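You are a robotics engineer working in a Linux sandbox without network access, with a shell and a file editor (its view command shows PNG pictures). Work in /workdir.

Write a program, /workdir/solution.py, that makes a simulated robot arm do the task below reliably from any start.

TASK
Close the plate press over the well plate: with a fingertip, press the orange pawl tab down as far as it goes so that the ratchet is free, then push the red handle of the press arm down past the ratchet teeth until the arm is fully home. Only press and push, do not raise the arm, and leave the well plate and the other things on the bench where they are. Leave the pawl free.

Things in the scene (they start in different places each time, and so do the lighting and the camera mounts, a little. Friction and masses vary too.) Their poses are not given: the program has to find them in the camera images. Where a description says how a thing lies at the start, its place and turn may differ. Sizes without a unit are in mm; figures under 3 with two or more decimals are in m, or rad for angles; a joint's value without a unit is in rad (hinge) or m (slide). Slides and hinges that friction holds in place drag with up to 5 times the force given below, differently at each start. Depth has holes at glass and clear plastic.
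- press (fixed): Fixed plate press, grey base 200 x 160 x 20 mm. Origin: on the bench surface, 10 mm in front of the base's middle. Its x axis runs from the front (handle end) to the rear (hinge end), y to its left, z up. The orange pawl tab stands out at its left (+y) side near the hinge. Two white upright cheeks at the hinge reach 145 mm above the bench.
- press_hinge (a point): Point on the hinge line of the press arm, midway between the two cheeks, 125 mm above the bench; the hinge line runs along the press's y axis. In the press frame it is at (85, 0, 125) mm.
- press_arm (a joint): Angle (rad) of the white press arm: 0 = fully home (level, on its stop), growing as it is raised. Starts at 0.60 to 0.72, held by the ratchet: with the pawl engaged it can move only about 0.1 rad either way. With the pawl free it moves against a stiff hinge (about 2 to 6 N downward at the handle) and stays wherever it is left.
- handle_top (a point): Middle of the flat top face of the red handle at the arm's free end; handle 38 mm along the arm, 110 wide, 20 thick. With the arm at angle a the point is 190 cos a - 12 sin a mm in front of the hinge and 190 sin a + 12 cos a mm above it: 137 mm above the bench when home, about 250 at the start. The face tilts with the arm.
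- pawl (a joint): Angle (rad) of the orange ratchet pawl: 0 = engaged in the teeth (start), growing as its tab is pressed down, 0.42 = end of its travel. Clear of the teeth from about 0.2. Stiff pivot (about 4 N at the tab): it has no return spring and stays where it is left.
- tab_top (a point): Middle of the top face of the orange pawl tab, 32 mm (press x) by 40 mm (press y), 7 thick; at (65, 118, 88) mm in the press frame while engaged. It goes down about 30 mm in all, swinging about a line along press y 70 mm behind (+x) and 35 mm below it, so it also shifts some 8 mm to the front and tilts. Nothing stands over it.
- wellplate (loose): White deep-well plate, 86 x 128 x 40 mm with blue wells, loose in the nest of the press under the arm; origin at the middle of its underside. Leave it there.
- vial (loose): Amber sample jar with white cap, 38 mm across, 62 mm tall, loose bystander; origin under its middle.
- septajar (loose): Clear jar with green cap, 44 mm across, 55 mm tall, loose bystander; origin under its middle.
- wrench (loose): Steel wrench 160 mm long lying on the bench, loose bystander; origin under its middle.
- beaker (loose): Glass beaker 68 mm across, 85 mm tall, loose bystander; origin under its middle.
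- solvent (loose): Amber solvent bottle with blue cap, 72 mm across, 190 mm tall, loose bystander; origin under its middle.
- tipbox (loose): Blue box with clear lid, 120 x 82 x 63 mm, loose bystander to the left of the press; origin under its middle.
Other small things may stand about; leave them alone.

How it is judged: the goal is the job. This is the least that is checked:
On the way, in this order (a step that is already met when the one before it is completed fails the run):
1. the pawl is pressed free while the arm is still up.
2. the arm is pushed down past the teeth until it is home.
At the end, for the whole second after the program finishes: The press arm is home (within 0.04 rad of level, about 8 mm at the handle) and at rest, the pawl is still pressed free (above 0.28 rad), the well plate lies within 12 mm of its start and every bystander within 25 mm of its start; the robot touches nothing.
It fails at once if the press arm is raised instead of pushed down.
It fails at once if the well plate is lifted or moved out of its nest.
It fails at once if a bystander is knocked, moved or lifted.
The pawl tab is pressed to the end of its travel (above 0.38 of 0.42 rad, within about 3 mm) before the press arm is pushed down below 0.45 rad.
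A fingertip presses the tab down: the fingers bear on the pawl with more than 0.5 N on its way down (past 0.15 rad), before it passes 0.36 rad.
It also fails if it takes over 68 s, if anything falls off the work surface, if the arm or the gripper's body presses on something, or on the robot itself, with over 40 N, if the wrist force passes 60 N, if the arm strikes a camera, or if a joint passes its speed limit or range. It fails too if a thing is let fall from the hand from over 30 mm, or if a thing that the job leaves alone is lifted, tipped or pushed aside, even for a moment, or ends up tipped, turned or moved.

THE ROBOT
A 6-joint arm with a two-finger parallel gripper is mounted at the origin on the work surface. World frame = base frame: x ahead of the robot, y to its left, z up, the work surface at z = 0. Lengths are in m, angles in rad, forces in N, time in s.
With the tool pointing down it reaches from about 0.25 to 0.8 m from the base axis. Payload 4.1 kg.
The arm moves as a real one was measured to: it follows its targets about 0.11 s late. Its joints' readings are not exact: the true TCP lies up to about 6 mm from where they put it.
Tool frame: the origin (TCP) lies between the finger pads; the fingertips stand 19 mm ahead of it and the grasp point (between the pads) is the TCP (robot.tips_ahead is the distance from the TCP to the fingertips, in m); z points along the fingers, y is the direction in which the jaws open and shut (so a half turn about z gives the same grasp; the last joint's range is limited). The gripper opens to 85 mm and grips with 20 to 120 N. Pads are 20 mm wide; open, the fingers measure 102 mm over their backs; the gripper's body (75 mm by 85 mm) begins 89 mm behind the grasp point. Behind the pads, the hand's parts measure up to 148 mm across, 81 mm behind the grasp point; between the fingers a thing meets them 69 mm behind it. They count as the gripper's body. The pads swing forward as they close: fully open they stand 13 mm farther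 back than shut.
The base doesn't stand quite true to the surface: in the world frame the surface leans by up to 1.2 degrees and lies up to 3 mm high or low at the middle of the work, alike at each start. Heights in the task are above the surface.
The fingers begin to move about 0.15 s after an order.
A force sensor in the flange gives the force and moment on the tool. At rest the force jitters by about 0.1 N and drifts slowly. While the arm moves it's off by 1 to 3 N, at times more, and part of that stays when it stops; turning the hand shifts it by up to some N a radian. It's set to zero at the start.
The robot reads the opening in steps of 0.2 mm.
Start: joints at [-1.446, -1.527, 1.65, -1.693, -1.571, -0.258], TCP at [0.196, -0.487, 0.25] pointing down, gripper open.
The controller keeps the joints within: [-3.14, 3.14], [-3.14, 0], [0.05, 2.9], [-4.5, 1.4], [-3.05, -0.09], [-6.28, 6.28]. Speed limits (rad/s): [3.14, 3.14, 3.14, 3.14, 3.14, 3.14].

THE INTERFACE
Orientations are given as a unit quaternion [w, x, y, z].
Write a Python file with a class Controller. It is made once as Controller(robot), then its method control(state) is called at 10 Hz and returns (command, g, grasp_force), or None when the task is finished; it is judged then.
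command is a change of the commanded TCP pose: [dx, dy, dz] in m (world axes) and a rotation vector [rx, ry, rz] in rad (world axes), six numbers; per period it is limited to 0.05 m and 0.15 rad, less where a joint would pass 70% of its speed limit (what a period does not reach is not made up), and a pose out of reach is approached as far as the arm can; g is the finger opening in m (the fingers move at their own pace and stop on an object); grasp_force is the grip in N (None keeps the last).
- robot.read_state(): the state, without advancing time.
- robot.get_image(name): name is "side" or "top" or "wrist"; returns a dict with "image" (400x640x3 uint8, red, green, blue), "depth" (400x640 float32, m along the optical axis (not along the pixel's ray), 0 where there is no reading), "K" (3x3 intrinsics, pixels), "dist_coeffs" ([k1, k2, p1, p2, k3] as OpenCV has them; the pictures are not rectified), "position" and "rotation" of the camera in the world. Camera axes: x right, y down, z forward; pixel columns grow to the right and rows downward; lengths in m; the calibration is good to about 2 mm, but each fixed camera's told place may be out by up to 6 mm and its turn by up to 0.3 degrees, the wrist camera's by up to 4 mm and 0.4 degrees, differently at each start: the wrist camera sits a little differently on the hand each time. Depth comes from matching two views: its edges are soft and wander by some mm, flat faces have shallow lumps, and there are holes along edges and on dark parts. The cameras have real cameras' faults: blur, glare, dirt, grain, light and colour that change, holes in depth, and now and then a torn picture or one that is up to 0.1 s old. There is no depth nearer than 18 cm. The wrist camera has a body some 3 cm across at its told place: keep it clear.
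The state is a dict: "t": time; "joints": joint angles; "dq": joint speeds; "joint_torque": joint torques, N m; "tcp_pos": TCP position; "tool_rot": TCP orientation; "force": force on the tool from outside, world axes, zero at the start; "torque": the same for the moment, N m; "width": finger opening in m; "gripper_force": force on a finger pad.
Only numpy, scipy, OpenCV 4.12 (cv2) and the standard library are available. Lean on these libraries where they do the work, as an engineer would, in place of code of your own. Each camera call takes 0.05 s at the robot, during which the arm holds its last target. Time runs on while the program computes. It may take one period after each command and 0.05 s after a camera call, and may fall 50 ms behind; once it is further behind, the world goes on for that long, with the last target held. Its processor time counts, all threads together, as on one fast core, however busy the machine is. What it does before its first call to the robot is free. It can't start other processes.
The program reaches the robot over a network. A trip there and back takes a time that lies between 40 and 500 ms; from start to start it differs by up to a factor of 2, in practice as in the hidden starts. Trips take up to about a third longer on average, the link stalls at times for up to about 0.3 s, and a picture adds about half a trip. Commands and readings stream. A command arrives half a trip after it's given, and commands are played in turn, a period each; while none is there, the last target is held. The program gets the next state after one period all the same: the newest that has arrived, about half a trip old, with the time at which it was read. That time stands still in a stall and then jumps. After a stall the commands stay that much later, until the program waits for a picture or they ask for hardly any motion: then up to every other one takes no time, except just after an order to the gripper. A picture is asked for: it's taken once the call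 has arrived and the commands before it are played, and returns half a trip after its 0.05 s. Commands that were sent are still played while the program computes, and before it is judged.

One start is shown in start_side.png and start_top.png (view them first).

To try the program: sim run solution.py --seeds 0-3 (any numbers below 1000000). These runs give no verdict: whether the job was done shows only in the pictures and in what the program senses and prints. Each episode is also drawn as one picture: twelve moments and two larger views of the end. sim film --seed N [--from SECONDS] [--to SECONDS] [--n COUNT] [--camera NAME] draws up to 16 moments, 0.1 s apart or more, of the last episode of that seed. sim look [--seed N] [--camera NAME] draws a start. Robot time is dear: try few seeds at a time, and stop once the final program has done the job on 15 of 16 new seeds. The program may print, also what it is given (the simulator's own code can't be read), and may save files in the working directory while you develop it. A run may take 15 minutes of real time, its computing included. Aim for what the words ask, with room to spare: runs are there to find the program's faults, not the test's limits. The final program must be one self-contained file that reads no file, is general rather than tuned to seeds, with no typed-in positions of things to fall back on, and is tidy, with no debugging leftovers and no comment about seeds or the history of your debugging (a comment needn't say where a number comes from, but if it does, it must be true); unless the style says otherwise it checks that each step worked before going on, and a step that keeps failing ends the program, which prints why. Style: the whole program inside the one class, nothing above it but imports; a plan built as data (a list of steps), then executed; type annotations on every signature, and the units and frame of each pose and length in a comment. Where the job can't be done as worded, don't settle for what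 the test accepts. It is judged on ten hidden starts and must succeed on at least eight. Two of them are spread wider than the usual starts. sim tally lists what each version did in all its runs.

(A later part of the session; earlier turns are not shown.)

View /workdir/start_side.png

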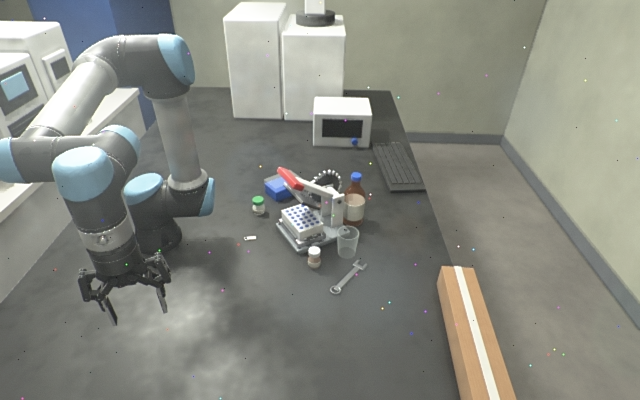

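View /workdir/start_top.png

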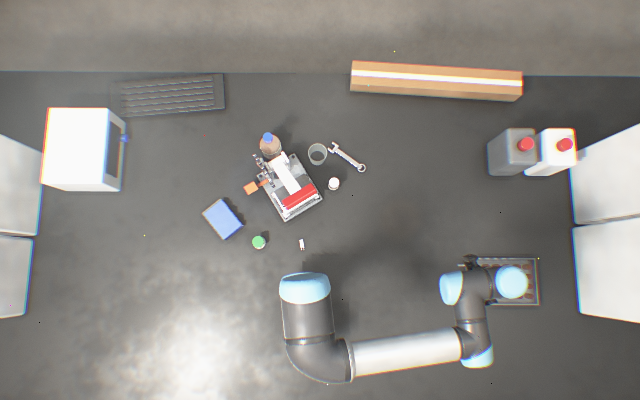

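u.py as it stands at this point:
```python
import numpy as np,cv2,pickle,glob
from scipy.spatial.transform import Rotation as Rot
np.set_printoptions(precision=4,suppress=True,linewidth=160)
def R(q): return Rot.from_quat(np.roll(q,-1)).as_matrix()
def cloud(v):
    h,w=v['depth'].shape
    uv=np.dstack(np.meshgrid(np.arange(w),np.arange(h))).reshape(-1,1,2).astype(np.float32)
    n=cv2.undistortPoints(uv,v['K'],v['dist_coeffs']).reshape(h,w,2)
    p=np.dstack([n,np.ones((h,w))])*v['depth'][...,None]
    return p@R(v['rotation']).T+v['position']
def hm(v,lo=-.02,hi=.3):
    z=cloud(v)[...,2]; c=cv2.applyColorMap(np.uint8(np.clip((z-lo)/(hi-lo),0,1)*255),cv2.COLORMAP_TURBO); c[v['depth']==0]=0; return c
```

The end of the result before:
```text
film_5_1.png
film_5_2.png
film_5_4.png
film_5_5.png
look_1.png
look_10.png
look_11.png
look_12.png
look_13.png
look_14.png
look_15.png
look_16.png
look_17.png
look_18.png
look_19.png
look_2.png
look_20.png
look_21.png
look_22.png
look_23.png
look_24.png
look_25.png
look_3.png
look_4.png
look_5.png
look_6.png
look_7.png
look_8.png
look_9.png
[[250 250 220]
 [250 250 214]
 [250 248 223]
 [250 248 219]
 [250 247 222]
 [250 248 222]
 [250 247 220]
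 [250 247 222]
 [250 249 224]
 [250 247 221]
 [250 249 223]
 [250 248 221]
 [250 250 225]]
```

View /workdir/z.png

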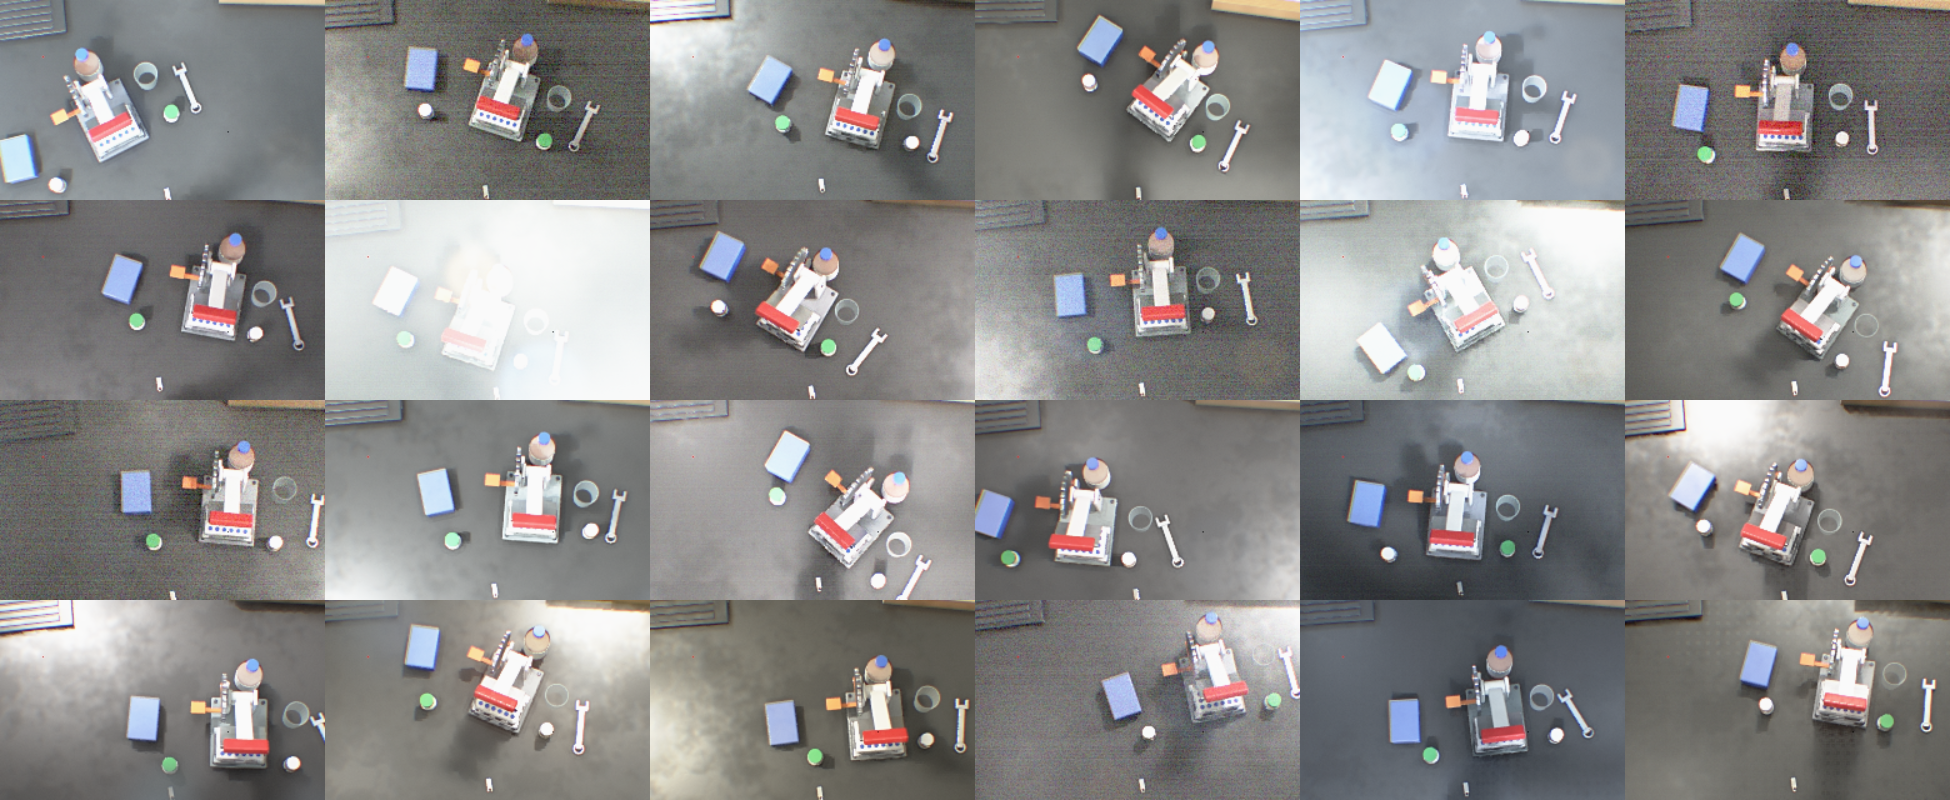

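```bash
cd /workdir; cat > solution.py <<'E'
from collections.abc import Generator
from typing import Any, NamedTuple

import cv2
import numpy as np
from scipy.optimize import least_squares
from scipy.spatial.transform import Rotation


class Controller:
    """Frees the pawl of the plate press, then pushes its arm home, with shut fingertips.

    Lengths are in m, angles in rad, forces in N, times in s.
    World frame: the robot's base. Press frame: origin on the bench, x from the handle
    to the hinge, y to the tab's side, z up. The hand points down all along, its jaws
    along press x and its camera on the +y side, away from the ratchet wheel.
    """

    class Failure(Exception):
        """A step did not work; the message says why."""

    class Lever(NamedTuple):
        """A coloured box that swings about a line along press y."""

        name: str
        pivot: tuple[float, float, float]   # m, press frame
        top: tuple[float, float, float]     # m, pivot to top face's middle at angle 0, press axes
        size: tuple[float, float, float]    # m, the box along its own x, y, z
        lift: float                         # +1 if a growing angle raises the box, else -1
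        start: float                        # rad, middle of the range it starts in
        end: float                          # rad, the stop it is pushed to
        slack: float                        # rad, how far off the stop it may look when done
        aim: float                          # m, pushed point from the face's middle, along its x
        tint: tuple[float, float, float]    # weights of red, green, blue that bring out its colour

    PAWL = Lever("pawl", (0.135, 0.118, 0.053), (-0.070, 0.0, 0.035), (0.032, 0.040, 0.007),
                 -1.0, 0.0, 0.42, 0.06, 0.004, (1.0, 0.0, -1.0))
    ARM = Lever("press arm", (0.085, 0.0, 0.125), (-0.190, 0.0, 0.012), (0.038, 0.110, 0.020),
                1.0, 0.66, 0.0, 0.035, -0.003, (1.0, -1.0, 0.0))

    Motion = Generator[np.ndarray, None, Any]   # yields one command a period

    PERIOD = 0.1                        # s
    TRIES = 3                           # of each step
    SURVEY = (0.0, -0.005, 0.44)        # m, press frame: TCP from where both levers are seen
    SAFE_HEIGHT = 0.33                  # m, world z: TCP clears the raised handle
    TIP_HALF = 0.007                    # m, half the thickness of the two shut fingertips
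    SPEED, TURN_RATE = 0.25, 0.9        # m/s, rad/s, mean in free travel

    def __init__(self, robot: Any) -> None:
        self.robot = robot

    # ---------------------------------------------------------------- geometry

    @staticmethod
    def _rotation(quaternion: np.ndarray) -> Rotation:
        """Rotation of a [w, x, y, z] quaternion."""
        return Rotation.from_quat(np.roll(quaternion, -1))

    @staticmethod
    def _lever_point(lever: Lever, angle: float, along: float = 0.0, below: float = 0.0) -> np.ndarray:
        """Point (m, press frame) `along` and `below` (m, box axes) the top face's middle."""
        swing = Rotation.from_euler("y", lever.lift * angle)
        return lever.pivot + swing.apply(np.add(lever.top, (along, 0.0, -below)))

    @staticmethod
    def _press_frame(bench: np.ndarray, x: float, y: float, yaw: float) -> tuple[np.ndarray, Rotation]:
        """Origin (m) and turn, in the world, of a press on the plane z = bench . (x, y, 1)."""
        lean = Rotation.from_rotvec((bench[1], -bench[0], 0.0))
        return np.array([x, y, bench @ (x, y, 1.0)]), lean * Rotation.from_euler("z", yaw)

    # -------------------------------------------------------------- perception

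    def _unproject(self, view: dict, pixels: np.ndarray, depth: np.ndarray) -> np.ndarray:
        """Points (m, world) of pixels (column, row) at the given depths (m)."""
        rays = cv2.undistortPoints(pixels.reshape(-1, 1, 2).astype(np.float32), view["K"], view["dist_coeffs"])
        rays = cv2.convertPointsToHomogeneous(rays)[:, 0] * np.reshape(depth, (-1, 1))
        return rays @ self._rotation(view["rotation"]).as_matrix().T + view["position"]

    def _add_heights(self, view: dict) -> dict:
        """Adds the cloud (m, world), the bench plane and heights above it (m, NaN in holes)."""
        depth = np.where(view["depth"] > 0, view["depth"], np.nan)
        rows, columns = np.indices(depth.shape)
        cloud = self._unproject(view, np.dstack([columns, rows]), depth).reshape(*depth.shape, 3)
        low = cloud[::8, ::8].reshape(-1, 3)
        low = low[(np.abs(low[:, 2]) < 0.035) & (np.hypot(low[:, 0], low[:, 1]) < 0.9)]
        if len(low) < 100:
            raise self.Failure("the bench is not in the picture")
        bench = least_squares(lambda p: low[:, :2] @ p[:2] + p[2] - low[:, 2], np.zeros(3),
                              loss="cauchy", f_scale=0.003).x
        height = cloud[..., 2] - cloud[..., :2] @ bench[:2] - bench[2]
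        return {**view, "cloud": cloud, "bench": bench, "height": height}

    def _find_boxes(self, view: dict, lever: Lever, angle: float, band: float) -> list[tuple[np.ndarray, np.ndarray]]:
        """Things that look like the lever's box, within `band` (m) of its height at `angle`.

        Depth gives islands at that height and colour gives the outline in each of them.
        Returns each one's centre (m, world) and the level direction of its long side (world).
        """
        level = self._lever_point(lever, angle)[2]
        in_band = np.abs(view["height"] - level) < band
        if not in_band.any():
            return []
        pixel = np.median(view["depth"][in_band]) / view["K"][0, 0]     # m a pixel

        def square(side: float) -> np.ndarray:
            return np.ones((2 * max(1, round(side / pixel / 2)) + 1,) * 2, np.uint8)

        def solid(mask: np.ndarray) -> np.ndarray:
            mask = cv2.morphologyEx(mask.astype(np.uint8), cv2.MORPH_CLOSE, square(0.004))
            return cv2.morphologyEx(mask, cv2.MORPH_OPEN, square(0.016))

        tint = cv2.GaussianBlur(cv2.medianBlur(view["image"], 3) @ np.float32(lever.tint), (0, 0), 0.8)
        tint = np.clip(tint + 60, 0, 255).astype(np.uint8)
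        count, islands, stats, _ = cv2.connectedComponentsWithStats(solid(in_band))
        face = lever.size[0] * lever.size[1]
        found = []
        for index in range(1, count):
            if not 0.3 < stats[index, cv2.CC_STAT_AREA] * pixel ** 2 / face < 6.0:
                continue
            around = cv2.dilate((islands == index).astype(np.uint8), square(0.024)) > 0
            split, _ = cv2.threshold(tint[around], 0, 255, cv2.THRESH_OTSU)
            parts, labels, areas, _ = cv2.connectedComponentsWithStats(solid(around & (tint > split)))
            if parts < 2:
                continue
            mask = labels == 1 + np.argmax(areas[1:, cv2.CC_STAT_AREA])
            core = (cv2.erode(mask.astype(np.uint8), square(0.004)) > 0) & in_band
            if core.sum() < 0.15 * mask.sum():
                continue
            depth = np.mean(view["depth"][core]) + lever.size[2] / 2
            pixels = cv2.findNonZero(mask.astype(np.uint8))[:, 0]
            outline = self._unproject(view, pixels, depth)
            spread, axes = np.linalg.eigh(np.cov(outline.T))
            short, long = np.sqrt(12 * spread[1:])
            if abs(long / lever.size[1] - 1) < 0.25 and abs(short / lever.size[0] - 1) < 0.45:
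                found.append((outline.mean(axis=0), axes[:2, 2]))
        return found
E
cat > t.py <<'E'
from u import *
from solution import Controller as C
import time,sys
c=C(None)
for f in sorted(glob.glob('data/s*')):
  d=pickle.load(open(f,'rb'));print(f)
  for n in ('top','side','w0','w1'):
    for v in d[n]:
      t=time.time();v=c._add_heights(v)
      A=c._find_boxes(v,c.ARM,.66,.04);P=c._find_boxes(v,c.PAWL,0,.02)
      print(' ',n,v['bench'],[(p,round(np.degrees(np.arctan(-a[0]/a[1])),1)) for p,a in A],[p for p,a in P],round(time.time()-t,2))
E
python3 t.py | sed 's/array//g;s/np.float64//g'
```

```text
data/s1799219315094.pkl
  top [-0.0101  0.0036 -0.0019] [(([ 0.5225, -0.0097,  0.2352]), (-30.4))] [([0.6932, 0.0171, 0.0712])] 0.08
  top [-0.0121  0.0039 -0.0018] [(([ 0.5212, -0.0112,  0.2345]), (-31.8))] [([0.6941, 0.0189, 0.0728])] 0.05
  side [-0.0111  0.0066  0.0024] [(([ 0.5207, -0.0129,  0.2422]), (-61.9))] [] 0.06
  w0 [-0.0114  0.0083 -0.0029] [(([ 0.526 , -0.0044,  0.2361]), (-29.1))] [([0.6955, 0.0281, 0.0738])] 0.04
  w0 [-0.0115  0.0082 -0.0029] [(([ 0.5261, -0.0043,  0.2361]), (-29.0))] [([0.6955, 0.0281, 0.0738])] 0.04
  w1 [-0.0121  0.0081 -0.0023] [] [([0.6953, 0.0267, 0.0744])] 0.04
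  w1 [-0.0116  0.0085 -0.0026] [] [([0.6953, 0.0268, 0.0744])] 0.04
data/s1799219315776.pkl
  top [-0.0077  0.0038  0.0048] [(([ 0.478 , -0.0206,  0.2396]), (-6.7))] [([0.6207, 0.083 , 0.0763])] 0.05
  top [-0.0097  0.0039  0.0051] [(([ 0.4785, -0.0206,  0.2366]), (-6.7))] [([ 0.6527, -0.0578,  0.0839]), ([0.6215, 0.0832, 0.0735]), ([ 0.6042, -0.6582,  0.0806])] 0.05
  side [-0.0077  0.0062  0.0077] [] [([ 0.6211, -0.0784,  0.0814])] 0.06
  w0 [-0.009   0.0093  0.0003] [(([ 0.4807, -0.0131,  0.2372]), (-2.9))] [([0.6202, 0.0905, 0.0793])] 0.05
  w0 [-0.009   0.0091  0.0003] [(([ 0.4807, -0.0131,  0.2373]), (-3.0))] [([0.6202, 0.0906, 0.0792])] 0.04
  w1 [-0.0099  0.0088  0.    ] [] [([0.6199, 0.09  , 0.0791])] 0.05
  w1 [-0.0099  0.0091 -0.    ] [] [([0.6199, 0.09  , 0.079 ])] 0.05
data/s1799219315839.pkl
  top [-0.0064  0.0048  0.006 ] [(([0.4441, 0.951 , 0.2215]), (88.1)), (([ 0.5106, -0.0135,  0.2505]), (-15.6))] [([0.6671, 0.0656, 0.0793])] 0.05
  top [-0.0045  0.0044  0.0062] [(([0.4473, 0.9528, 0.2229]), (-88.3)), (([ 0.511 , -0.0137,  0.2482]), (-15.8))] [([0.6668, 0.0648, 0.0797]), ([ 0.598 , -0.6615,  0.0835]), ([0.1803, 0.9685, 0.095 ])] 0.05
  side [-0.0044  0.0062 -0.005 ] [] [([ 0.6349, -0.0847,  0.0726])] 0.06
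  w0 [-0.0065  0.0081 -0.0015] [(([ 0.5034, -0.0124,  0.2434]), (-13.8))] [([0.6557, 0.0643, 0.078 ])] 0.04
  w0 [-0.0066  0.0082 -0.0016] [(([ 0.5034, -0.0124,  0.2435]), (-13.9))] [([0.6557, 0.0643, 0.0782])] 0.04
  w1 [-0.0071  0.0083 -0.0019] [] [([0.6545, 0.0634, 0.0783])] 0.04
  w1 [-0.007   0.0086 -0.0019] [] [([0.6545, 0.0634, 0.0783])] 0.04
data/s1799219315986.pkl
  top [-0.0104  0.0101  0.0036] [(([0.4609, 0.16  , 0.2441]), (23.6))] [([0.523 , 0.3238, 0.0816])] 0.05
  top [-0.0105  0.0094  0.0036] [(([0.4615, 0.1579, 0.2472]), (23.1))] [([0.5239, 0.3236, 0.0812])] 0.05
  side [-0.0113  0.004  -0.0028] [] [([0.6182, 0.1773, 0.0661])] 0.06
  w0 [-0.0122  0.0061  0.0016] [(([0.4599, 0.152 , 0.2459]), (29.1))] [([0.5223, 0.3101, 0.0815])] 0.04
  w0 [-0.0122  0.0061  0.0015] [(([0.4599, 0.152 , 0.246 ]), (29.1))] [([0.5222, 0.3101, 0.0816])] 0.04
  w1 [-0.0128  0.0053  0.0019] [] [([0.5229, 0.3092, 0.0813])] 0.04
  w1 [-0.0133  0.0058  0.002 ] [] [([0.5229, 0.3092, 0.0812])] 0.04
```

```bash
cd /workdir; python3 - <<'E'
s=open('solution.py').read()
s=s.replace('''    def __init__(self, robot: Any) -> None:
        self.robot = robot
''','''    def __init__(self, robot: Any) -> None:
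        self.robot = robot
        self.state: dict = {}
        self.target = np.zeros(3)               # m, world: commanded TCP
        self.attitude = Rotation.identity()     # world: commanded turn of the tool
        self.origin = np.zeros(3)               # m, world: the press frame's origin
        self.turn = Rotation.identity()         # world: the press frame's turn
        self.angles = {self.PAWL: self.PAWL.start, self.ARM: self.ARM.start}    # rad, as last seen
        self.plan = [
            ("find the press", self._find_press, ()),
            ("measure the press", self._measure_press, ()),
            ("press the pawl free", self._close_lever, (self.PAWL,)),
            ("push the arm home", self._close_lever, (self.ARM,)),
        ]
        self.commands = self._execute()

    def control(self, state: dict) -> tuple[np.ndarray, float, float] | None:
        """Next change of the TCP pose (m, rad, world), finger opening (m) and grip (N)."""
        self.state = state
        command = next(self.commands, None)
        return None if command is None else (command, 0.0, 60.0)

    def _execute(self) -> Motion:
        self.target = np.array(self.state["tcp_pos"])
        self.attitude = self._rotation(self.state["tool_rot"])
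        for name, step, arguments in self.plan:
            for attempt in range(self.TRIES):
                try:
                    yield from step(*arguments, attempt)
                    break
                except self.Failure as failure:
                    print(f"{name}, try {attempt + 1}: {failure}")
            else:
                print(f"Stopped: could not {name}.")
                return
        print("Done")
''')
s+='''
    def _match_press(self, views: list[dict]) -> tuple[float, np.ndarray]:
        """Slides the shape of handle, arm and tab over a height map; needs no colour.

        Returns the share of the shape that fits and the press's x, y (m) and yaw (rad), world.
        """
        cell, half = 0.006, 200     # m; cells from the robot's base to the map's edge
        points = np.vstack([np.dstack([v["cloud"][..., :2], v["height"]]).reshape(-1, 3) for v in views])
        points = points[(np.abs(points[:, :2]).max(axis=1) < (half - 1) * cell) & (points[:, 2] < 0.3)]
        heights = np.full((2 * half, 2 * half), -1.0)
        np.maximum.at(heights, tuple(np.rint(points[:, :2] / cell).astype(int).T + half), points[:, 2])

        def patch(lever: Controller.Lever, xs: np.ndarray, ys: np.ndarray) -> list[np.ndarray]:
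            return [self._lever_point(lever, lever.start, x) + (0.0, y, 0.0) for x in xs for y in ys]

        handle = self._lever_point(self.ARM, self.ARM.start)
        faces = (patch(self.ARM, np.linspace(-0.01, 0.01, 2), np.linspace(-0.045, 0.045, 7))
                 + patch(self.ARM, np.linspace(0.04, 0.16, 5), np.linspace(-0.012, 0.012, 2))
                 + patch(self.PAWL, np.linspace(-0.008, 0.008, 3), np.linspace(-0.012, 0.012, 3)))
        clear = (patch(self.ARM, np.array([-0.05]), np.linspace(-0.045, 0.045, 4))
                 + patch(self.ARM, np.zeros(1), np.array([-0.07, 0.07])))
        shape = np.array(faces + clear) - (*handle[:2], 0.0)
        spots = (np.argwhere(np.abs(heights - handle[2]) < 0.025) - half) * cell
        spots = spots[np.abs(np.linalg.norm(spots, axis=1) - 0.55) < 0.35]
        best = (0.0, np.zeros(3))
        for yaw in np.arange(-np.pi, np.pi, 0.06) if len(spots) else ():
            turn = Rotation.from_euler("z", yaw)
            cells = np.rint((spots[:, None] + turn.apply(shape)[:, :2]) / cell).astype(int) + half
            gap = heights[cells[..., 0], cells[..., 1]] - shape[:, 2]
            fit = np.hstack([np.clip(1 - (gap[:, :len(faces)] / 0.035) ** 2, 0, 1),
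                             gap[:, len(faces):] < -0.06]).mean(axis=1)
            if fit.max() > best[0]:
                best = (fit.max(), np.append(spots[fit.argmax()] - turn.apply(handle)[:2], yaw))
        return best

    def _box_centre(self, view: dict, lever: Lever, angles: tuple[float, ...]) -> np.ndarray:
        """Centre (m, world) of the lever's box, looked for at each of the angles in turn."""
        for angle in angles:
            expected = self.origin + self.turn.apply(self._lever_point(lever, angle))
            band = 0.012 + 0.4 * lever.size[2] + 0.02 * (lever is self.ARM)
            for centre, _ in self._find_boxes(view, lever, angle, band):
                if np.linalg.norm(centre - expected) < 0.05:
                    return centre
        raise self.Failure(f"the {lever.name} is not seen")

    def _fit_press(self, view: dict) -> np.ndarray:
        """Press x, y (m, world), yaw, and the arm's angle (rad) from tab and handle in one view."""
        tab, handle = (self._box_centre(view, lever, (lever.start,)) for lever in (self.PAWL, self.ARM))
        def misfit(p):
            origin, turn = self._press_frame(view["bench"], *p[:3])
            return np.concatenate([origin + turn.apply(self._lever_point(l, a, 0, l.size[2]/2)) - c
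                for l, a, c in ((self.PAWL, 0.0, tab), (self.ARM, p[3], handle))])
        r = least_squares(misfit, [*self.origin[:2], self.turn.as_euler("ZYX")[0], self.ARM.start])
        print("fit", r.x.round(4), (r.fun*1000).round(1))
        return r.x

    # ------------------------------------------------------------------ motion

    def _command(self, target: np.ndarray, attitude: Rotation) -> np.ndarray:
        """The command that takes the commanded TCP to `target` (m, world) and `attitude` (world)."""
        change = np.concatenate([target - self.target, (attitude * self.attitude.inv()).as_rotvec()])
        self.target, self.attitude = target, attitude
        return change

    def _move(self, goal: np.ndarray, speed: float = SPEED, attitude: Rotation | None = None) -> Motion:
        """Straight, smooth move of the TCP to `goal` (m, world) at a mean `speed` (m/s)."""
        start, start_attitude = self.target, self.attitude
        swing = np.zeros(3) if attitude is None else (attitude * start_attitude.inv()).as_rotvec()
        duration = max(np.linalg.norm(goal - start) / speed, np.linalg.norm(swing) / self.TURN_RATE)
        periods = 3 + int(duration / self.PERIOD)
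        for share in (1 - np.cos(np.linspace(0, np.pi, periods + 1)[1:])) / 2:
            yield self._command(start + share * (goal - start), Rotation.from_rotvec(share * swing) * start_attitude)

    def _settle(self) -> Motion:
        """Holds until the readings show the arm at rest on its target."""
        for _ in range(30):
            yield np.zeros(6)
            if np.linalg.norm(self.state["tcp_pos"] - self.target) < 0.0005 and np.abs(self.state["dq"]).max() < 0.01:
                return
        raise self.Failure("no")

    def _travel(self, goal: np.ndarray) -> Motion:
        """Takes the TCP to `goal` (m, world) by way of a height that clears the press."""
        if self.target[2] < self.SAFE_HEIGHT:
            yield from self._move(np.append(self.target[:2], self.SAFE_HEIGHT))
        attitude = self.turn * Rotation.from_euler("ZX", (np.pi / 2, np.pi))
        yield from self._move(np.append(goal[:2], max(goal[2], self.SAFE_HEIGHT)), attitude=attitude)
        if goal[2] < self.SAFE_HEIGHT:
            yield from self._move(goal)
        yield from self._settle()

    def _tcp_on(self, lever: Lever, angle: float) -> np.ndarray:
        """TCP (m, world) at which the fingertips' edge lies on the lever's face at `angle`."""
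        edge = self._lever_point(lever, angle, lever.aim)
        return self.origin + self.turn.apply(edge + (lever.lift * self.TIP_HALF, 0.0, self.robot.tips_ahead))

    def _find_press(self, attempt):
        view = self._add_heights(self.robot.get_image("top"))
        fit, pose = self._match_press([view])
        print(fit, pose)
        if fit < .5: raise self.Failure("no match")
        self.origin, self.turn = self._press_frame(view["bench"], *pose)
        yield np.zeros(6)

    def _measure_press(self, attempt):
        yield from self._travel(self.origin + self.turn.apply(self.SURVEY))
        view = self._add_heights(self.robot.get_image("wrist"))
        p = self._fit_press(view)
        self.origin, self.turn = self._press_frame(view["bench"], *p[:3])
        self.angles[self.ARM] = p[3]

    def _close_lever(self, lever, attempt):
        radius = np.linalg.norm(lever.top); way = -lever.lift
        angle = self.angles[lever] - way * 0.014 / radius
        yield from self._travel(self._tcp_on(lever, angle))
        tare = self.state["force"]; log = []; drag = None
        while True:
            left = (lever.end - angle) * way * radius
            down = self._tcp_on(lever, angle + way*.001) - self._tcp_on(lever, angle); down /= np.linalg.norm(down)
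            f = -(self.state["force"] - tare) @ down
            print(f"{self.state['t']:.2f} left {left*1000:.1f} lag {(self.target-self.state['tcp_pos'])@down*1000:.2f} f {f:.1f}", self.turn.inv().apply(self.state["force"] - tare).round(1))
            if left > .008: log.append(f)
            elif f > np.median(log[-10:]) + 12 or left < -.01: break
            if f > 42: break
            angle += way * (0.002 if left < .01 else 0.01 if lever is self.PAWL or left < .025 else .03) * .1 / radius
            yield self._command(self._tcp_on(lever, angle), self.attitude)
        for _ in range(8):
            yield np.zeros(6)
            print(f"{self.state['t']:.2f} hold lag {(self.target-self.state['tcp_pos'])@down*1000:.2f}", self.turn.inv().apply(self.state["force"] - tare).round(1))
        yield from self._move(self.target + (0, 0, .02), .05)
        yield from self._travel(self.origin + self.turn.apply(self.SURVEY))
        view = self._add_heights(self.robot.get_image("wrist"))
        c = self._box_centre(view, lever, (lever.end,))
        print(self.turn.inv().apply(c - self.origin), self._lever_point(lever, lever.end, 0, lever.size[2]/2))
'''
open('solution.py','w').write(s)
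E
cat > hook.py <<'E'

import pickle, time, os
_Base = Controller
class _Rec:
    def __init__(s, r): s.r=r; s.tips_ahead=r.tips_ahead; s.V=[]; s.f='data/r%d_%d.pkl'%(time.time()*1000,os.getpid())
    def read_state(s): return s.r.read_state()
    def get_image(s, n):
        v=s.r.get_image(n); s.V.append((n,v)); return v
class Controller(_Base):
    def __init__(s, robot): super().__init__(_Rec(robot)); s.T=[]
    def control(s, st):
        c=super().control(st); s.T.append((st,s.target.copy()))
        if c is None: pickle.dump((s.robot.V,s.T,s.origin,s.turn),open(s.robot.f,'wb')); print(s.robot.f)
        return c
E
cat > t.py <<'E'
from u import *
from solution import Controller as C
import time,sys
c=C(None)
for f in sorted(glob.glob('data/s*')):
  d=pickle.load(open(f,'rb'));print(f)
  T=[c._add_heights(v) for v in d['top']];S=c._add_heights(d['side'][0])
  for V in ([S],[T[0],S],T[:1],T[1:]):
    t=time.time();m=c._match_press(V);print(m,time.time()-t)
  c.origin,c.turn=c._press_frame(T[0]['bench'],*m[1])
  c._fit_press(c._add_heights(d['w0'][0]))
E
python3 t.py
```

```text
data/s1799219315094.pkl
(np.float64(0.7313104054708918), array([ 0.5769, -0.0427, -0.5616])) 0.03764533996582031
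(np.float64(0.9597631518077131), array([ 0.5689, -0.0456, -0.6216])) 0.06638646125793457
(np.float64(0.9713827431670851), array([ 0.5709, -0.0487, -0.5616])) 0.03287768363952637
(np.float64(0.9708927480342012), array([ 0.5689, -0.0456, -0.6216])) 0.03294062614440918
fit [ 0.5761 -0.0359 -0.5669  0.6723] [-0.3 -0.   0.1  0.3  0.  -0.2]
data/s1799219315776.pkl
(np.float64(0.7456105170624086), array([ 0.5432, -0.0381, -0.1416])) 0.033601999282836914
(np.float64(0.9569620540152383), array([ 0.5435, -0.0227, -0.0816])) 0.05802321434020996
(np.float64(0.9530662114036804), array([ 0.5372, -0.0261, -0.1416])) 0.031763553619384766
(np.float64(0.9389544040267237), array([ 0.5372, -0.0261, -0.1416])) 0.03151893615722656
fit [ 0.5424 -0.0184 -0.11    0.6512] [ 0.6  0.4  0.7 -0.6 -0.4  0.4]
data/s1799219315839.pkl
(np.float64(0.7446273075552382), array([ 0.5666, -0.0236, -0.2016])) 0.030806779861450195
(np.float64(0.9738626249932597), array([ 0.5718, -0.0329, -0.2616])) 0.05402040481567383
(np.float64(0.9716714267973092), array([ 0.5718, -0.0329, -0.2616])) 0.03216052055358887
(np.float64(0.9627377457631227), array([ 0.5648, -0.0303, -0.3216])) 0.031546592712402344
fit [ 0.5582 -0.0282 -0.3023  0.697 ] [ 0.3  0.1  1.1 -0.3 -0.1  0.2]
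data/s1799219315986.pkl
(np.float64(0.6295737970754437), array([0.5138, 0.1636, 0.4584])) 0.0321040153503418
(np.float64(0.9436987452077654), array([0.5242, 0.1846, 0.5184])) 0.062223196029663086
(np.float64(0.9394460247782204), array([0.5092, 0.1844, 0.3984])) 0.03534579277038574
(np.float64(0.954523750900402), array([0.5092, 0.1844, 0.3984])) 0.03594970703125
fit [0.5102 0.1769 0.4202 0.7031] [ 0.2  0.5  0.1 -0.2 -0.5  0.4]
```

```bash
cd /workdir; cat solution.py hook.py > dev.py; sim run dev.py --seeds 11 > o.txt; wc o.txt; cat o.txt
```

```text
  218  2205 11061 o.txt
seed 11: ran (37.42 s)
  peaks (forces smoothed over 0.04 s; joint_speed as a share of its limit): {'wrist_N': 30.93, 'joint_speed': 0.3}
  printed:
    0.9460421822706857 [ 0.47478092  0.0717493  -0.32159265]
    fit [ 0.4801  0.0733 -0.3229  0.7038] [-0. -0. -0.  0.  0. -0.]
    7.22 left 46.9 lag -0.05 f 0.0 [0. 0. 0.]
    7.33 left 45.9 lag 0.92 f 0.0 [ 0.   0.1 -0. ]
    7.42 left 44.9 lag 1.85 f 0.2 [ 0.3 -0.   0.1]
    7.52 left 43.9 lag 2.53 f 0.3 [0.2 0.  0.2]
    7.62 left 42.9 lag 2.52 f 0.4 [ 0.5 -0.3  0.1]
    7.71 left 41.9 lag 2.70 f 0.4 [0.6 0.1 0.1]
    7.79 left 40.9 lag 2.87 f 0.5 [ 1.1 -0.1 -0.1]
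    7.92 left 39.9 lag 2.55 f 0.2 [ 0.6  0.2 -0.1]
    8.02 left 38.9 lag 2.63 f -0.0 [ 0.4  0.1 -0.3]
    8.12 left 37.9 lag 2.56 f 0.6 [1.1 0.1 0.1]
    8.20 left 36.9 lag 2.78 f 0.4 [ 1.3  0.2 -0.2]
    8.32 left 35.9 lag 2.55 f 0.5 [ 1.4 -0.4 -0.3]
    8.41 left 34.9 lag 2.74 f 0.3 [ 0.8 -0.3 -0.1]
    8.50 left 33.9 lag 2.80 f -0.1 [ 0.9  0.1 -0.5]
    8.62 left 32.9 lag 2.54 f -0.1 [ 0.5  0.1 -0.4]
    8.72 left 31.9 lag 2.84 f 4.3 [ 0.  -0.2  4.8]
    8.82 left 30.9 lag 3.57 f 11.0 [-0.1 -1.4 12.3]
    8.93 left 29.9 lag 3.98 f 12.5 [ 0.1 -2.  13.8]
    9.02 left 28.9 lag 4.21 f 12.8 [ 0.1 -2.5 14.1]
    9.12 left 27.9 lag 4.19 f 13.5 [ 0.3 -2.8 14.7]
    9.22 left 26.9 lag 4.26 f 14.0 [ 0.7 -2.5 15. ]
    9.32 left 25.9 lag 4.31 f 13.9 [ 0.3 -2.  14.9]
    9.43 left 24.9 lag 4.21 f 13.8 [-0.3 -1.8 15. ]
    9.53 left 23.9 lag 4.19 f 13.3 [-0.2 -2.2 14.4]
    9.62 left 22.9 lag 4.19 f 13.6 [-0.3 -2.1 14.6]
    9.72 left 21.9 lag 4.24 f 14.0 [-0.4 -1.7 15.1]
    9.82 left 20.9 lag 4.10 f 13.9 [-0.6 -1.8 14.9]
    9.93 left 19.9 lag 4.10 f 14.2 [-1.4 -2.5 15.4]
    10.01 left 18.9 lag 4.23 f 13.9 [-1.4 -2.  15. ]
    10.12 left 17.9 lag 4.04 f 14.4 [-1.3 -1.9 15.4]
    10.21 left 16.9 lag 4.17 f 14.5 [-0.4 -2.6 15.2]
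    10.32 left 15.9 lag 4.11 f 14.4 [-0.4 -2.2 15.1]
    10.43 left 14.9 lag 3.95 f 13.5 [-0.9 -2.  14.2]
    10.53 left 13.9 lag 3.97 f 13.7 [-0.8 -1.7 14.4]
    10.62 left 12.9 lag 3.96 f 13.7 [-1.  -2.7 14.3]
    10.72 left 11.9 lag 3.89 f 13.3 [-1.  -2.9 13.8]
    10.82 left 10.9 lag 3.84 f 13.7 [-1.2 -2.6 14.3]
    10.93 left 9.9 lag 3.87 f 13.7 [-1.4 -3.1 14.3]
    11.01 left 9.7 lag 3.23 f 13.5 [-1.4 -3.2 14. ]
    11.12 left 9.5 lag 2.39 f 13.3 [-1.5 -3.1 13.8]
    11.22 left 9.3 lag 1.84 f 13.4 [-1.5 -3.2 13.9]
    11.32 left 9.1 lag 1.77 f 13.4 [-1.2 -3.  13.8]
    11.40 left 8.9 lag 1.79 f 13.3 [-1.3 -3.2 13.8]
    11.52 left 8.7 lag 1.76 f 13.4 [-1.1 -3.1 13.8]
    11.62 left 8.5 lag 1.73 f 13.2 [-1.2 -2.9 13.6]
    11.72 left 8.3 lag 1.73 f 13.5 [-1.2 -2.9 13.9]
    11.82 left 8.1 lag 1.76 f 13.4 [-1.2 -3.  13.8]
    11.93 left 7.9 lag 1.72 f 13.3 [-1.4 -2.9 13.8]
    12.02 left 7.7 lag 1.79 f 13.7 [-1.2 -2.9 14.1]
    12.10 left 7.5 lag 1.77 f 13.6 [-1.7 -2.9 14. ]
    12.20 left 7.3 lag 1.75 f 13.7 [-1.3 -3.  14.1]
    12.32 left 7.1 lag 1.69 f 13.6 [-1.3 -2.8 14. ]
    12.43 left 6.9 lag 1.72 f 13.7 [-1.2 -3.  14. ]
    12.52 left 6.7 lag 1.72 f 13.4 [-1.4 -2.9 13.8]
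    12.62 left 6.5 lag 1.70 f 13.5 [-1.4 -3.1 13.9]
    12.72 left 6.3 lag 1.67 f 13.1 [-1.4 -3.1 13.5]
    12.82 left 6.1 lag 1.75 f 13.2 [-1.2 -3.  13.6]
    12.93 left 5.9 lag 1.69 f 13.0 [-1.7 -2.8 13.4]
    13.02 left 5.7 lag 1.67 f 13.3 [-1.6 -2.6 13.6]
    13.11 left 5.5 lag 1.71 f 13.3 [-1.7 -2.6 13.7]
    13.22 left 5.3 lag 1.71 f 13.1 [-1.9 -2.7 13.5]
    13.32 left 5.1 lag 1.66 f 13.0 [-1.6 -2.6 13.3]
    13.43 left 4.9 lag 1.65 f 13.0 [-1.7 -2.6 13.3]
    13.52 left 4.7 lag 1.69 f 13.2 [-1.9 -2.9 13.5]
    13.62 left 4.5 lag 1.65 f 12.9 [-2.3 -2.8 13.2]
    13.72 left 4.3 lag 1.69 f 13.0 [-1.9 -2.9 13.3]
    13.82 left 4.1 lag 1.64 f 12.8 [-2.3 -2.8 13.2]
    13.91 left 3.9 lag 1.67 f 12.9 [-1.8 -2.9 13.2]
    14.02 left 3.7 lag 1.67 f 13.1 [-2.  -2.7 13.4]
    14.12 left 3.5 lag 1.61 f 12.8 [-2.1 -2.9 13.1]
    14.22 left 3.3 lag 1.66 f 13.2 [-2.1 -2.7 13.5]
    14.29 left 3.1 lag 1.69 f 13.4 [-2.2 -2.7 13.7]
    14.42 left 2.9 lag 1.63 f 13.1 [-2.3 -2.9 13.4]
    14.53 left 2.7 lag 1.62 f 13.6 [-2.1 -3.  13.9]
    14.62 left 2.5 lag 1.60 f 13.4 [-2.1 -3.  13.7]
    14.72 left 2.3 lag 1.64 f 13.8 [-2.1 -2.9 14.1]
    14.82 left 2.1 lag 1.59 f 13.6 [-2.2 -2.9 13.9]
    14.93 left 1.9 lag 1.64 f 14.1 [-2.1 -2.8 14.3]
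    15.03 left 1.7 lag 1.63 f 13.8 [-2.2 -2.9 14.1]
    15.11 left 1.5 lag 1.68 f 13.8 [-2.1 -2.9 14.1]
    15.11 left 1.3 lag 1.87 f 13.9 [-2.1 -2.9 14.1]
    15.32 left 1.1 lag 1.61 f 13.7 [-2.2 -2.9 13.9]
    15.43 left 0.9 lag 1.62 f 13.9 [-2.1 -2.7 14.1]
    15.51 left 0.7 lag 1.74 f 14.8 [-2.5 -3.2 15.1]
    15.61 left 0.5 lag 1.82 f 17.8 [-3.1 -3.3 18.1]
    15.72 left 0.3 lag 1.92 f 19.5 [-3.3 -3.7 19.8]
    15.82 left 0.1 lag 2.05 f 20.9 [-3.9 -4.2 21.2]
    15.92 left -0.1 lag 2.16 f 22.4 [-4.5 -4.6 22.8]
    16.02 left -0.3 lag 2.27 f 24.2 [-4.8 -4.7 24.5]
    16.12 left -0.5 lag 2.40 f 25.6 [-5.4 -5.  26. ]
    16.23 hold lag 2.32 [-5.8 -5.3 27.5]
    16.32 hold lag 2.27 [-6.2 -5.5 29.4]
    16.43 hold lag 2.24 [-6.5 -5.6 29.6]
    16.52 hold lag 2.28 [-6.4 -5.5 29.7]
    16.62 hold lag 2.23 [-6.7 -5.6 29.5]
    16.73 hold lag 2.28 [-6.6 -5.6 29.5]
    16.82 hold lag 2.27 [-6.7 -5.8 29.4]
    16.92 hold lag 2.29 [-6.7 -5.7 29.6]
    [0.05806467 0.11737089 0.05299998] [0.05823932 0.118      0.05321907]
    22.06 left 148.0 lag -0.06 f 0.0 [0. 0. 0.]
    22.16 left 145.0 lag 3.01 f 0.1 [ 0.1 -0.2  0. ]
    22.27 left 142.0 lag 6.03 f -0.2 [-0.2  0.  -0. ]
    22.38 left 139.0 lag 7.83 f 0.1 [ 0.1 -0.4 -0. ]
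    22.48 left 136.0 lag 8.13 f 0.2 [ 0.6  0.5 -0.3]
    22.57 left 133.0 lag 8.40 f 0.7 [ 0.9 -0.4  0.1]
    22.65 left 130.0 lag 9.23 f 0.4 [ 0.9 -0.3 -0.3]
    22.77 left 127.0 lag 8.72 f 0.4 [ 0.6 -0.1  0. ]
    22.88 left 124.0 lag 8.85 f 5.1 [ 1.9 -0.6  5. ]
    22.98 left 121.0 lag 9.01 f 5.4 [ 2.2 -0.5  5.2]
    23.07 left 118.0 lag 9.01 f 4.6 [ 1.7 -1.1  4.5]
    23.18 left 115.0 lag 9.00 f 4.7 [ 1.6 -0.9  4.8]
    23.27 left 112.0 lag 9.23 f 4.6 [ 1.7 -1.6  4.5]
    23.37 left 109.0 lag 9.22 f 4.5 [ 1.3 -0.5  4.6]
    23.48 left 106.0 lag 8.95 f 4.7 [ 1.2 -0.9  4.9]
    23.54 left 103.0 lag 9.99 f 4.4 [ 1.1 -0.9  4.6]
    23.68 left 100.0 lag 8.91 f 4.8 [ 0.7 -1.2  5.3]
    23.77 left 97.0 lag 8.93 f 3.8 [ 0.4 -2.   4.3]
    23.88 left 94.0 lag 8.90 f 4.6 [ 0.3 -2.1  5.3]
    23.97 left 91.0 lag 9.18 f 4.5 [ 1.  -2.3  4.6]
    24.06 left 88.0 lag 9.37 f 4.2 [ 0.4 -2.3  4.6]
    24.17 left 85.0 lag 9.14 f 4.3 [ 0.2 -2.3  4.8]
    24.27 left 82.0 lag 8.85 f 4.0 [ 0.1 -2.9  4.5]
    24.37 left 79.0 lag 9.14 f 4.0 [-0.5 -2.4  4.8]
    24.45 left 76.0 lag 9.63 f 4.7 [-0.4 -2.6  5.4]
    24.57 left 73.0 lag 8.84 f 4.2 [ 0.1 -3.5  4.6]
    24.66 left 70.0 lag 9.35 f 4.1 [-1.  -4.   4.9]
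    24.77 left 67.0 lag 8.82 f 4.6 [-0.4 -3.7  5.2]
    24.88 left 64.0 lag 8.86 f 3.5 [-0.2 -3.9  3.9]
    24.98 left 61.0 lag 8.81 f 4.1 [-0.6 -3.8  4.6]
    25.07 left 58.0 lag 8.81 f 4.3 [ 0.4 -3.7  4.5]
    25.17 left 55.0 lag 9.06 f 4.1 [ 0.3 -4.4  4.3]
    25.27 left 52.0 lag 9.02 f 4.5 [ 0.2 -5.   4.7]
    25.36 left 49.0 lag 9.28 f 3.8 [-0.6 -5.2  4.2]
    25.48 left 46.0 lag 8.77 f 3.9 [-0.3 -4.7  4.2]
    25.57 left 43.0 lag 8.99 f 4.4 [-0.5 -4.8  4.8]
    25.66 left 40.0 lag 9.28 f 4.9 [ 0.2 -4.1  5.1]
    25.77 left 37.0 lag 9.01 f 4.5 [-0.2 -4.   4.7]
    25.87 left 34.0 lag 8.97 f 4.6 [ 0.4 -4.1  4.7]
    25.98 left 31.0 lag 8.74 f 4.4 [-0.2 -5.   4.5]
    26.07 left 28.0 lag 8.73 f 4.2 [-0.3 -4.4  4.3]
    26.18 left 25.0 lag 8.74 f 4.6 [-0.2 -4.6  4.7]
    26.27 left 24.0 lag 6.97 f 3.8 [ 0.1 -5.6  3.8]
    26.38 left 23.0 lag 4.65 f 4.1 [ 0.3 -4.8  4.1]
    26.48 left 22.0 lag 3.39 f 3.8 [ 0.8 -3.7  3.7]
    26.57 left 21.0 lag 3.12 f 3.6 [ 0.7 -4.1  3.5]
    26.65 left 20.0 lag 3.36 f 3.8 [ 1.  -4.3  3.7]
    26.77 left 19.0 lag 3.07 f 3.8 [ 1.  -3.9  3.7]
    26.88 left 18.0 lag 3.07 f 3.8 [ 0.9 -4.   3.7]
    26.97 left 17.0 lag 3.17 f 3.6 [ 0.9 -4.2  3.5]
    27.07 left 16.0 lag 3.15 f 3.8 [ 0.8 -4.4  3.7]
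    27.18 left 15.0 lag 3.07 f 3.9 [ 1.3 -4.4  3.7]
    27.27 left 14.0 lag 3.04 f 4.3 [ 1.3 -4.3  4.2]
    27.36 left 13.0 lag 3.26 f 3.8 [ 0.8 -4.3  3.7]
    27.47 left 12.0 lag 3.19 f 3.7 [ 0.9 -3.8  3.6]
    27.57 left 11.0 lag 3.09 f 3.3 [ 0.7 -4.4  3.2]
    27.68 left 10.0 lag 3.08 f 3.8 [ 1.2 -4.8  3.7]
    27.76 left 9.8 lag 2.45 f 3.9 [ 0.7 -4.4  3.8]
    27.88 left 9.6 lag 1.46 f 3.9 [ 1.2 -4.   3.8]
    27.95 left 9.4 lag 1.06 f 3.7 [ 0.9 -4.4  3.6]
    28.07 left 9.2 lag 0.82 f 4.1 [ 0.8 -4.4  4. ]
    28.09 left 9.0 lag 0.95 f 4.2 [ 0.9 -4.2  4.1]
    28.26 left 8.8 lag 0.83 f 4.3 [ 0.7 -4.2  4.2]
    28.38 left 8.6 lag 0.84 f 4.3 [ 0.5 -4.3  4.3]
    28.47 left 8.4 lag 0.85 f 4.2 [ 0.3 -4.2  4.2]
    28.57 left 8.2 lag 0.86 f 4.2 [ 0.3 -4.   4.2]
    28.68 left 8.0 lag 0.85 f 4.0 [ 0.3 -4.2  4. ]
    28.77 left 7.8 lag 0.86 f 4.4 [ 0.3 -4.   4.4]
    28.88 left 7.6 lag 0.85 f 4.3 [ 0.7 -4.4  4.2]
    28.97 left 7.4 lag 0.85 f 4.3 [ 0.8 -4.6  4.3]
    29.07 left 7.2 lag 0.84 f 4.2 [ 0.5 -4.7  4.2]
    29.18 left 7.0 lag 0.84 f 4.1 [ 0.5 -4.6  4.1]
    29.27 left 6.8 lag 0.85 f 4.3 [ 0.2 -4.6  4.3]
    29.38 left 6.6 lag 0.86 f 4.3 [ 0.5 -4.8  4.3]
    29.48 left 6.4 lag 0.83 f 4.7 [ 0.6 -4.3  4.7]
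    29.57 left 6.2 lag 0.85 f 4.4 [ 0.6 -4.3  4.4]
    29.68 left 6.0 lag 0.87 f 4.3 [ 0.3 -4.4  4.3]
    29.77 left 5.8 lag 0.84 f 4.4 [ 0.6 -4.3  4.3]
    29.88 left 5.6 lag 0.85 f 4.4 [ 0.5 -4.2  4.4]
    29.97 left 5.4 lag 0.85 f 4.4 [ 0.6 -4.2  4.4]
    30.07 left 5.2 lag 0.84 f 4.3 [ 0.3 -4.1  4.3]
    30.17 left 5.0 lag 0.85 f 4.3 [ 0.2 -4.1  4.3]
    30.27 left 4.8 lag 0.86 f 4.0 [ 0.3 -4.1  4. ]
    30.38 left 4.6 lag 0.86 f 4.2 [ 0.4 -4.5  4.2]
    30.45 left 4.4 lag 0.89 f 4.4 [ 0.5 -4.3  4.3]
    30.57 left 4.2 lag 0.85 f 4.3 [ 0.7 -4.   4.2]
    30.67 left 4.0 lag 0.88 f 4.3 [ 0.6 -4.   4.3]
    30.77 left 3.8 lag 0.85 f 4.3 [ 0.7 -4.2  4.3]
    30.86 left 3.6 lag 0.87 f 4.4 [ 0.4 -4.1  4.4]
    30.97 left 3.4 lag 0.85 f 4.3 [ 0.9 -4.3  4.2]
    31.07 left 3.2 lag 0.84 f 4.4 [ 0.9 -4.   4.3]
    31.18 left 3.0 lag 0.84 f 4.5 [ 0.6 -4.   4.4]
    31.27 left 2.8 lag 0.88 f 4.4 [ 0.7 -4.2  4.3]
    31.38 left 2.6 lag 0.86 f 4.1 [ 0.6 -4.2  4.1]
    31.46 left 2.4 lag 0.92 f 4.1 [ 0.6 -3.8  4.1]
    31.57 left 2.2 lag 0.84 f 3.9 [ 0.7 -4.   3.9]
    31.68 left 2.0 lag 0.86 f 4.0 [ 1.  -3.9  3.9]
    31.77 left 1.8 lag 0.86 f 4.1 [ 1.  -3.9  4. ]
    31.88 left 1.6 lag 1.00 f 8.9 [-0.5 -4.5  9. ]
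    31.97 left 1.4 lag 1.16 f 12.1 [-1.9 -5.  12.3]
    32.08 left 1.2 lag 1.29 f 16.1 [-3.7 -5.5 16.4]
    32.17 hold lag 1.23 [-5.2 -6.3 20.2]
    32.27 hold lag 1.20 [-6.6 -6.8 23.8]
    32.37 hold lag 1.15 [-7.7 -7.3 25.8]
    32.47 hold lag 1.18 [-7.9 -7.2 26.1]
    32.56 hold lag 1.19 [-7.8 -7.4 26. ]
    32.67 hold lag 1.16 [-8.  -7.4 26. ]
    32.77 hold lag 1.16 [-7.7 -7.4 26. ]
    32.88 hold lag 1.16 [-7.6 -7.3 25.9]
    [-0.10557861 -0.00187043  0.12686665] [-0.105  0.     0.127]
    Done
    data/r1799219491397_6507.pkl
seed 11 drawn, picture: /workdir/pics/film_6_11.png
1 run
```

View /workdir/pics/film_6_11.png

```bash
cd /workdir; python3 -c "
from u import *
V=pickle.load(open(sorted(glob.glob('data/r*'))[-1],'rb'))[0]
cv2.imwrite('z.png',cv2.resize(cv2.vconcat([cv2.hconcat([v['image'][...,::-1] for n,v in V]),cv2.hconcat([hm(v) for n,v in V])]),None,fx=.78,fy=.78))
"; sim film --seed 11 --from 8 --to 17 --n 6 --camera wrist
```

View /workdir/z.png

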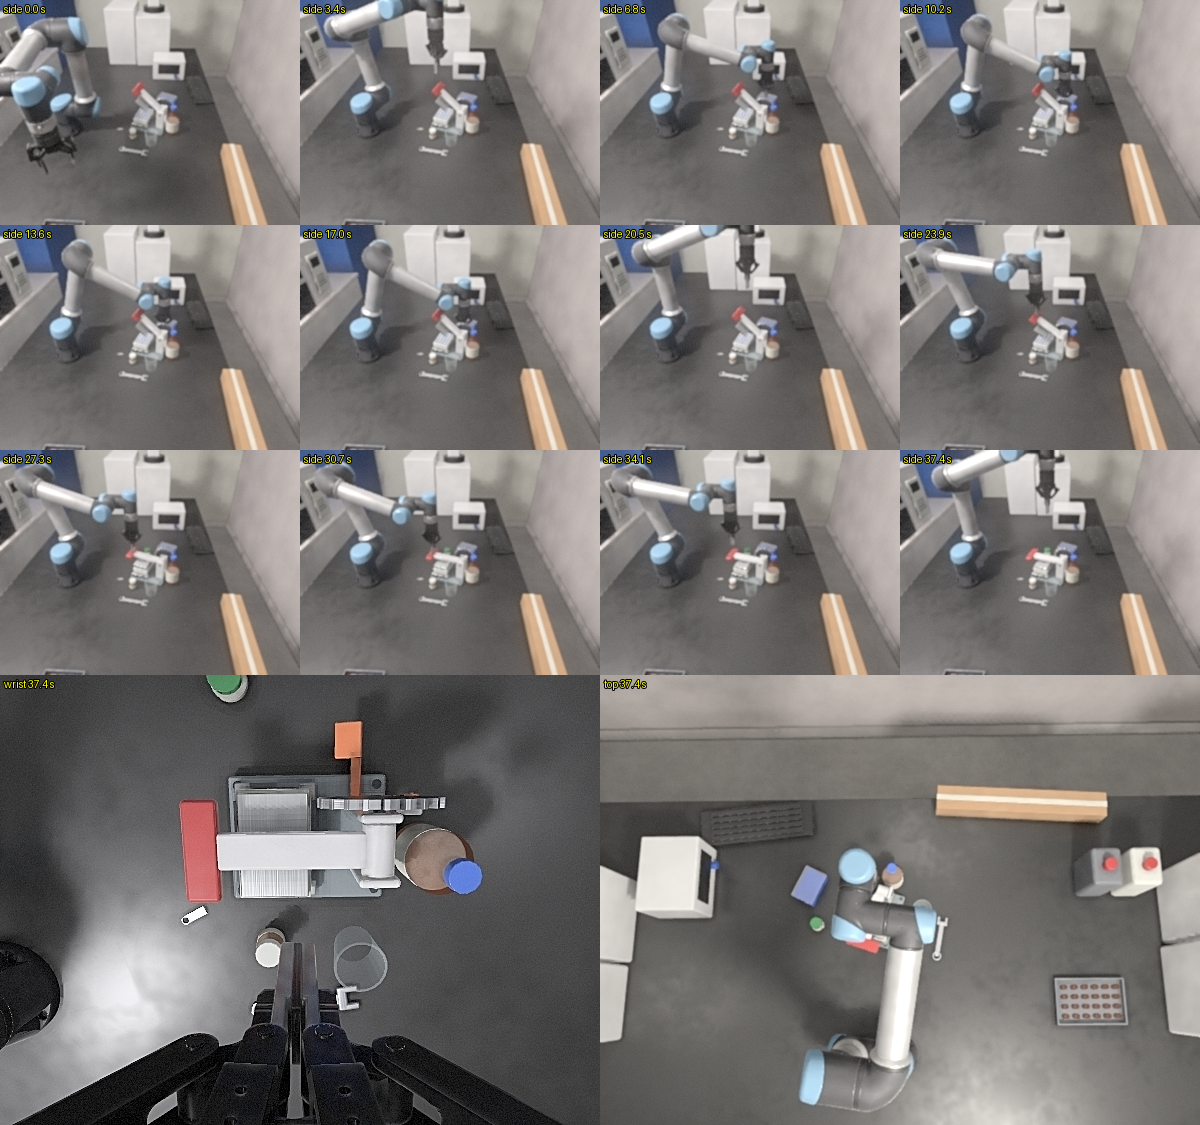

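```text
picture: /workdir/pics/part_0_11.png
```

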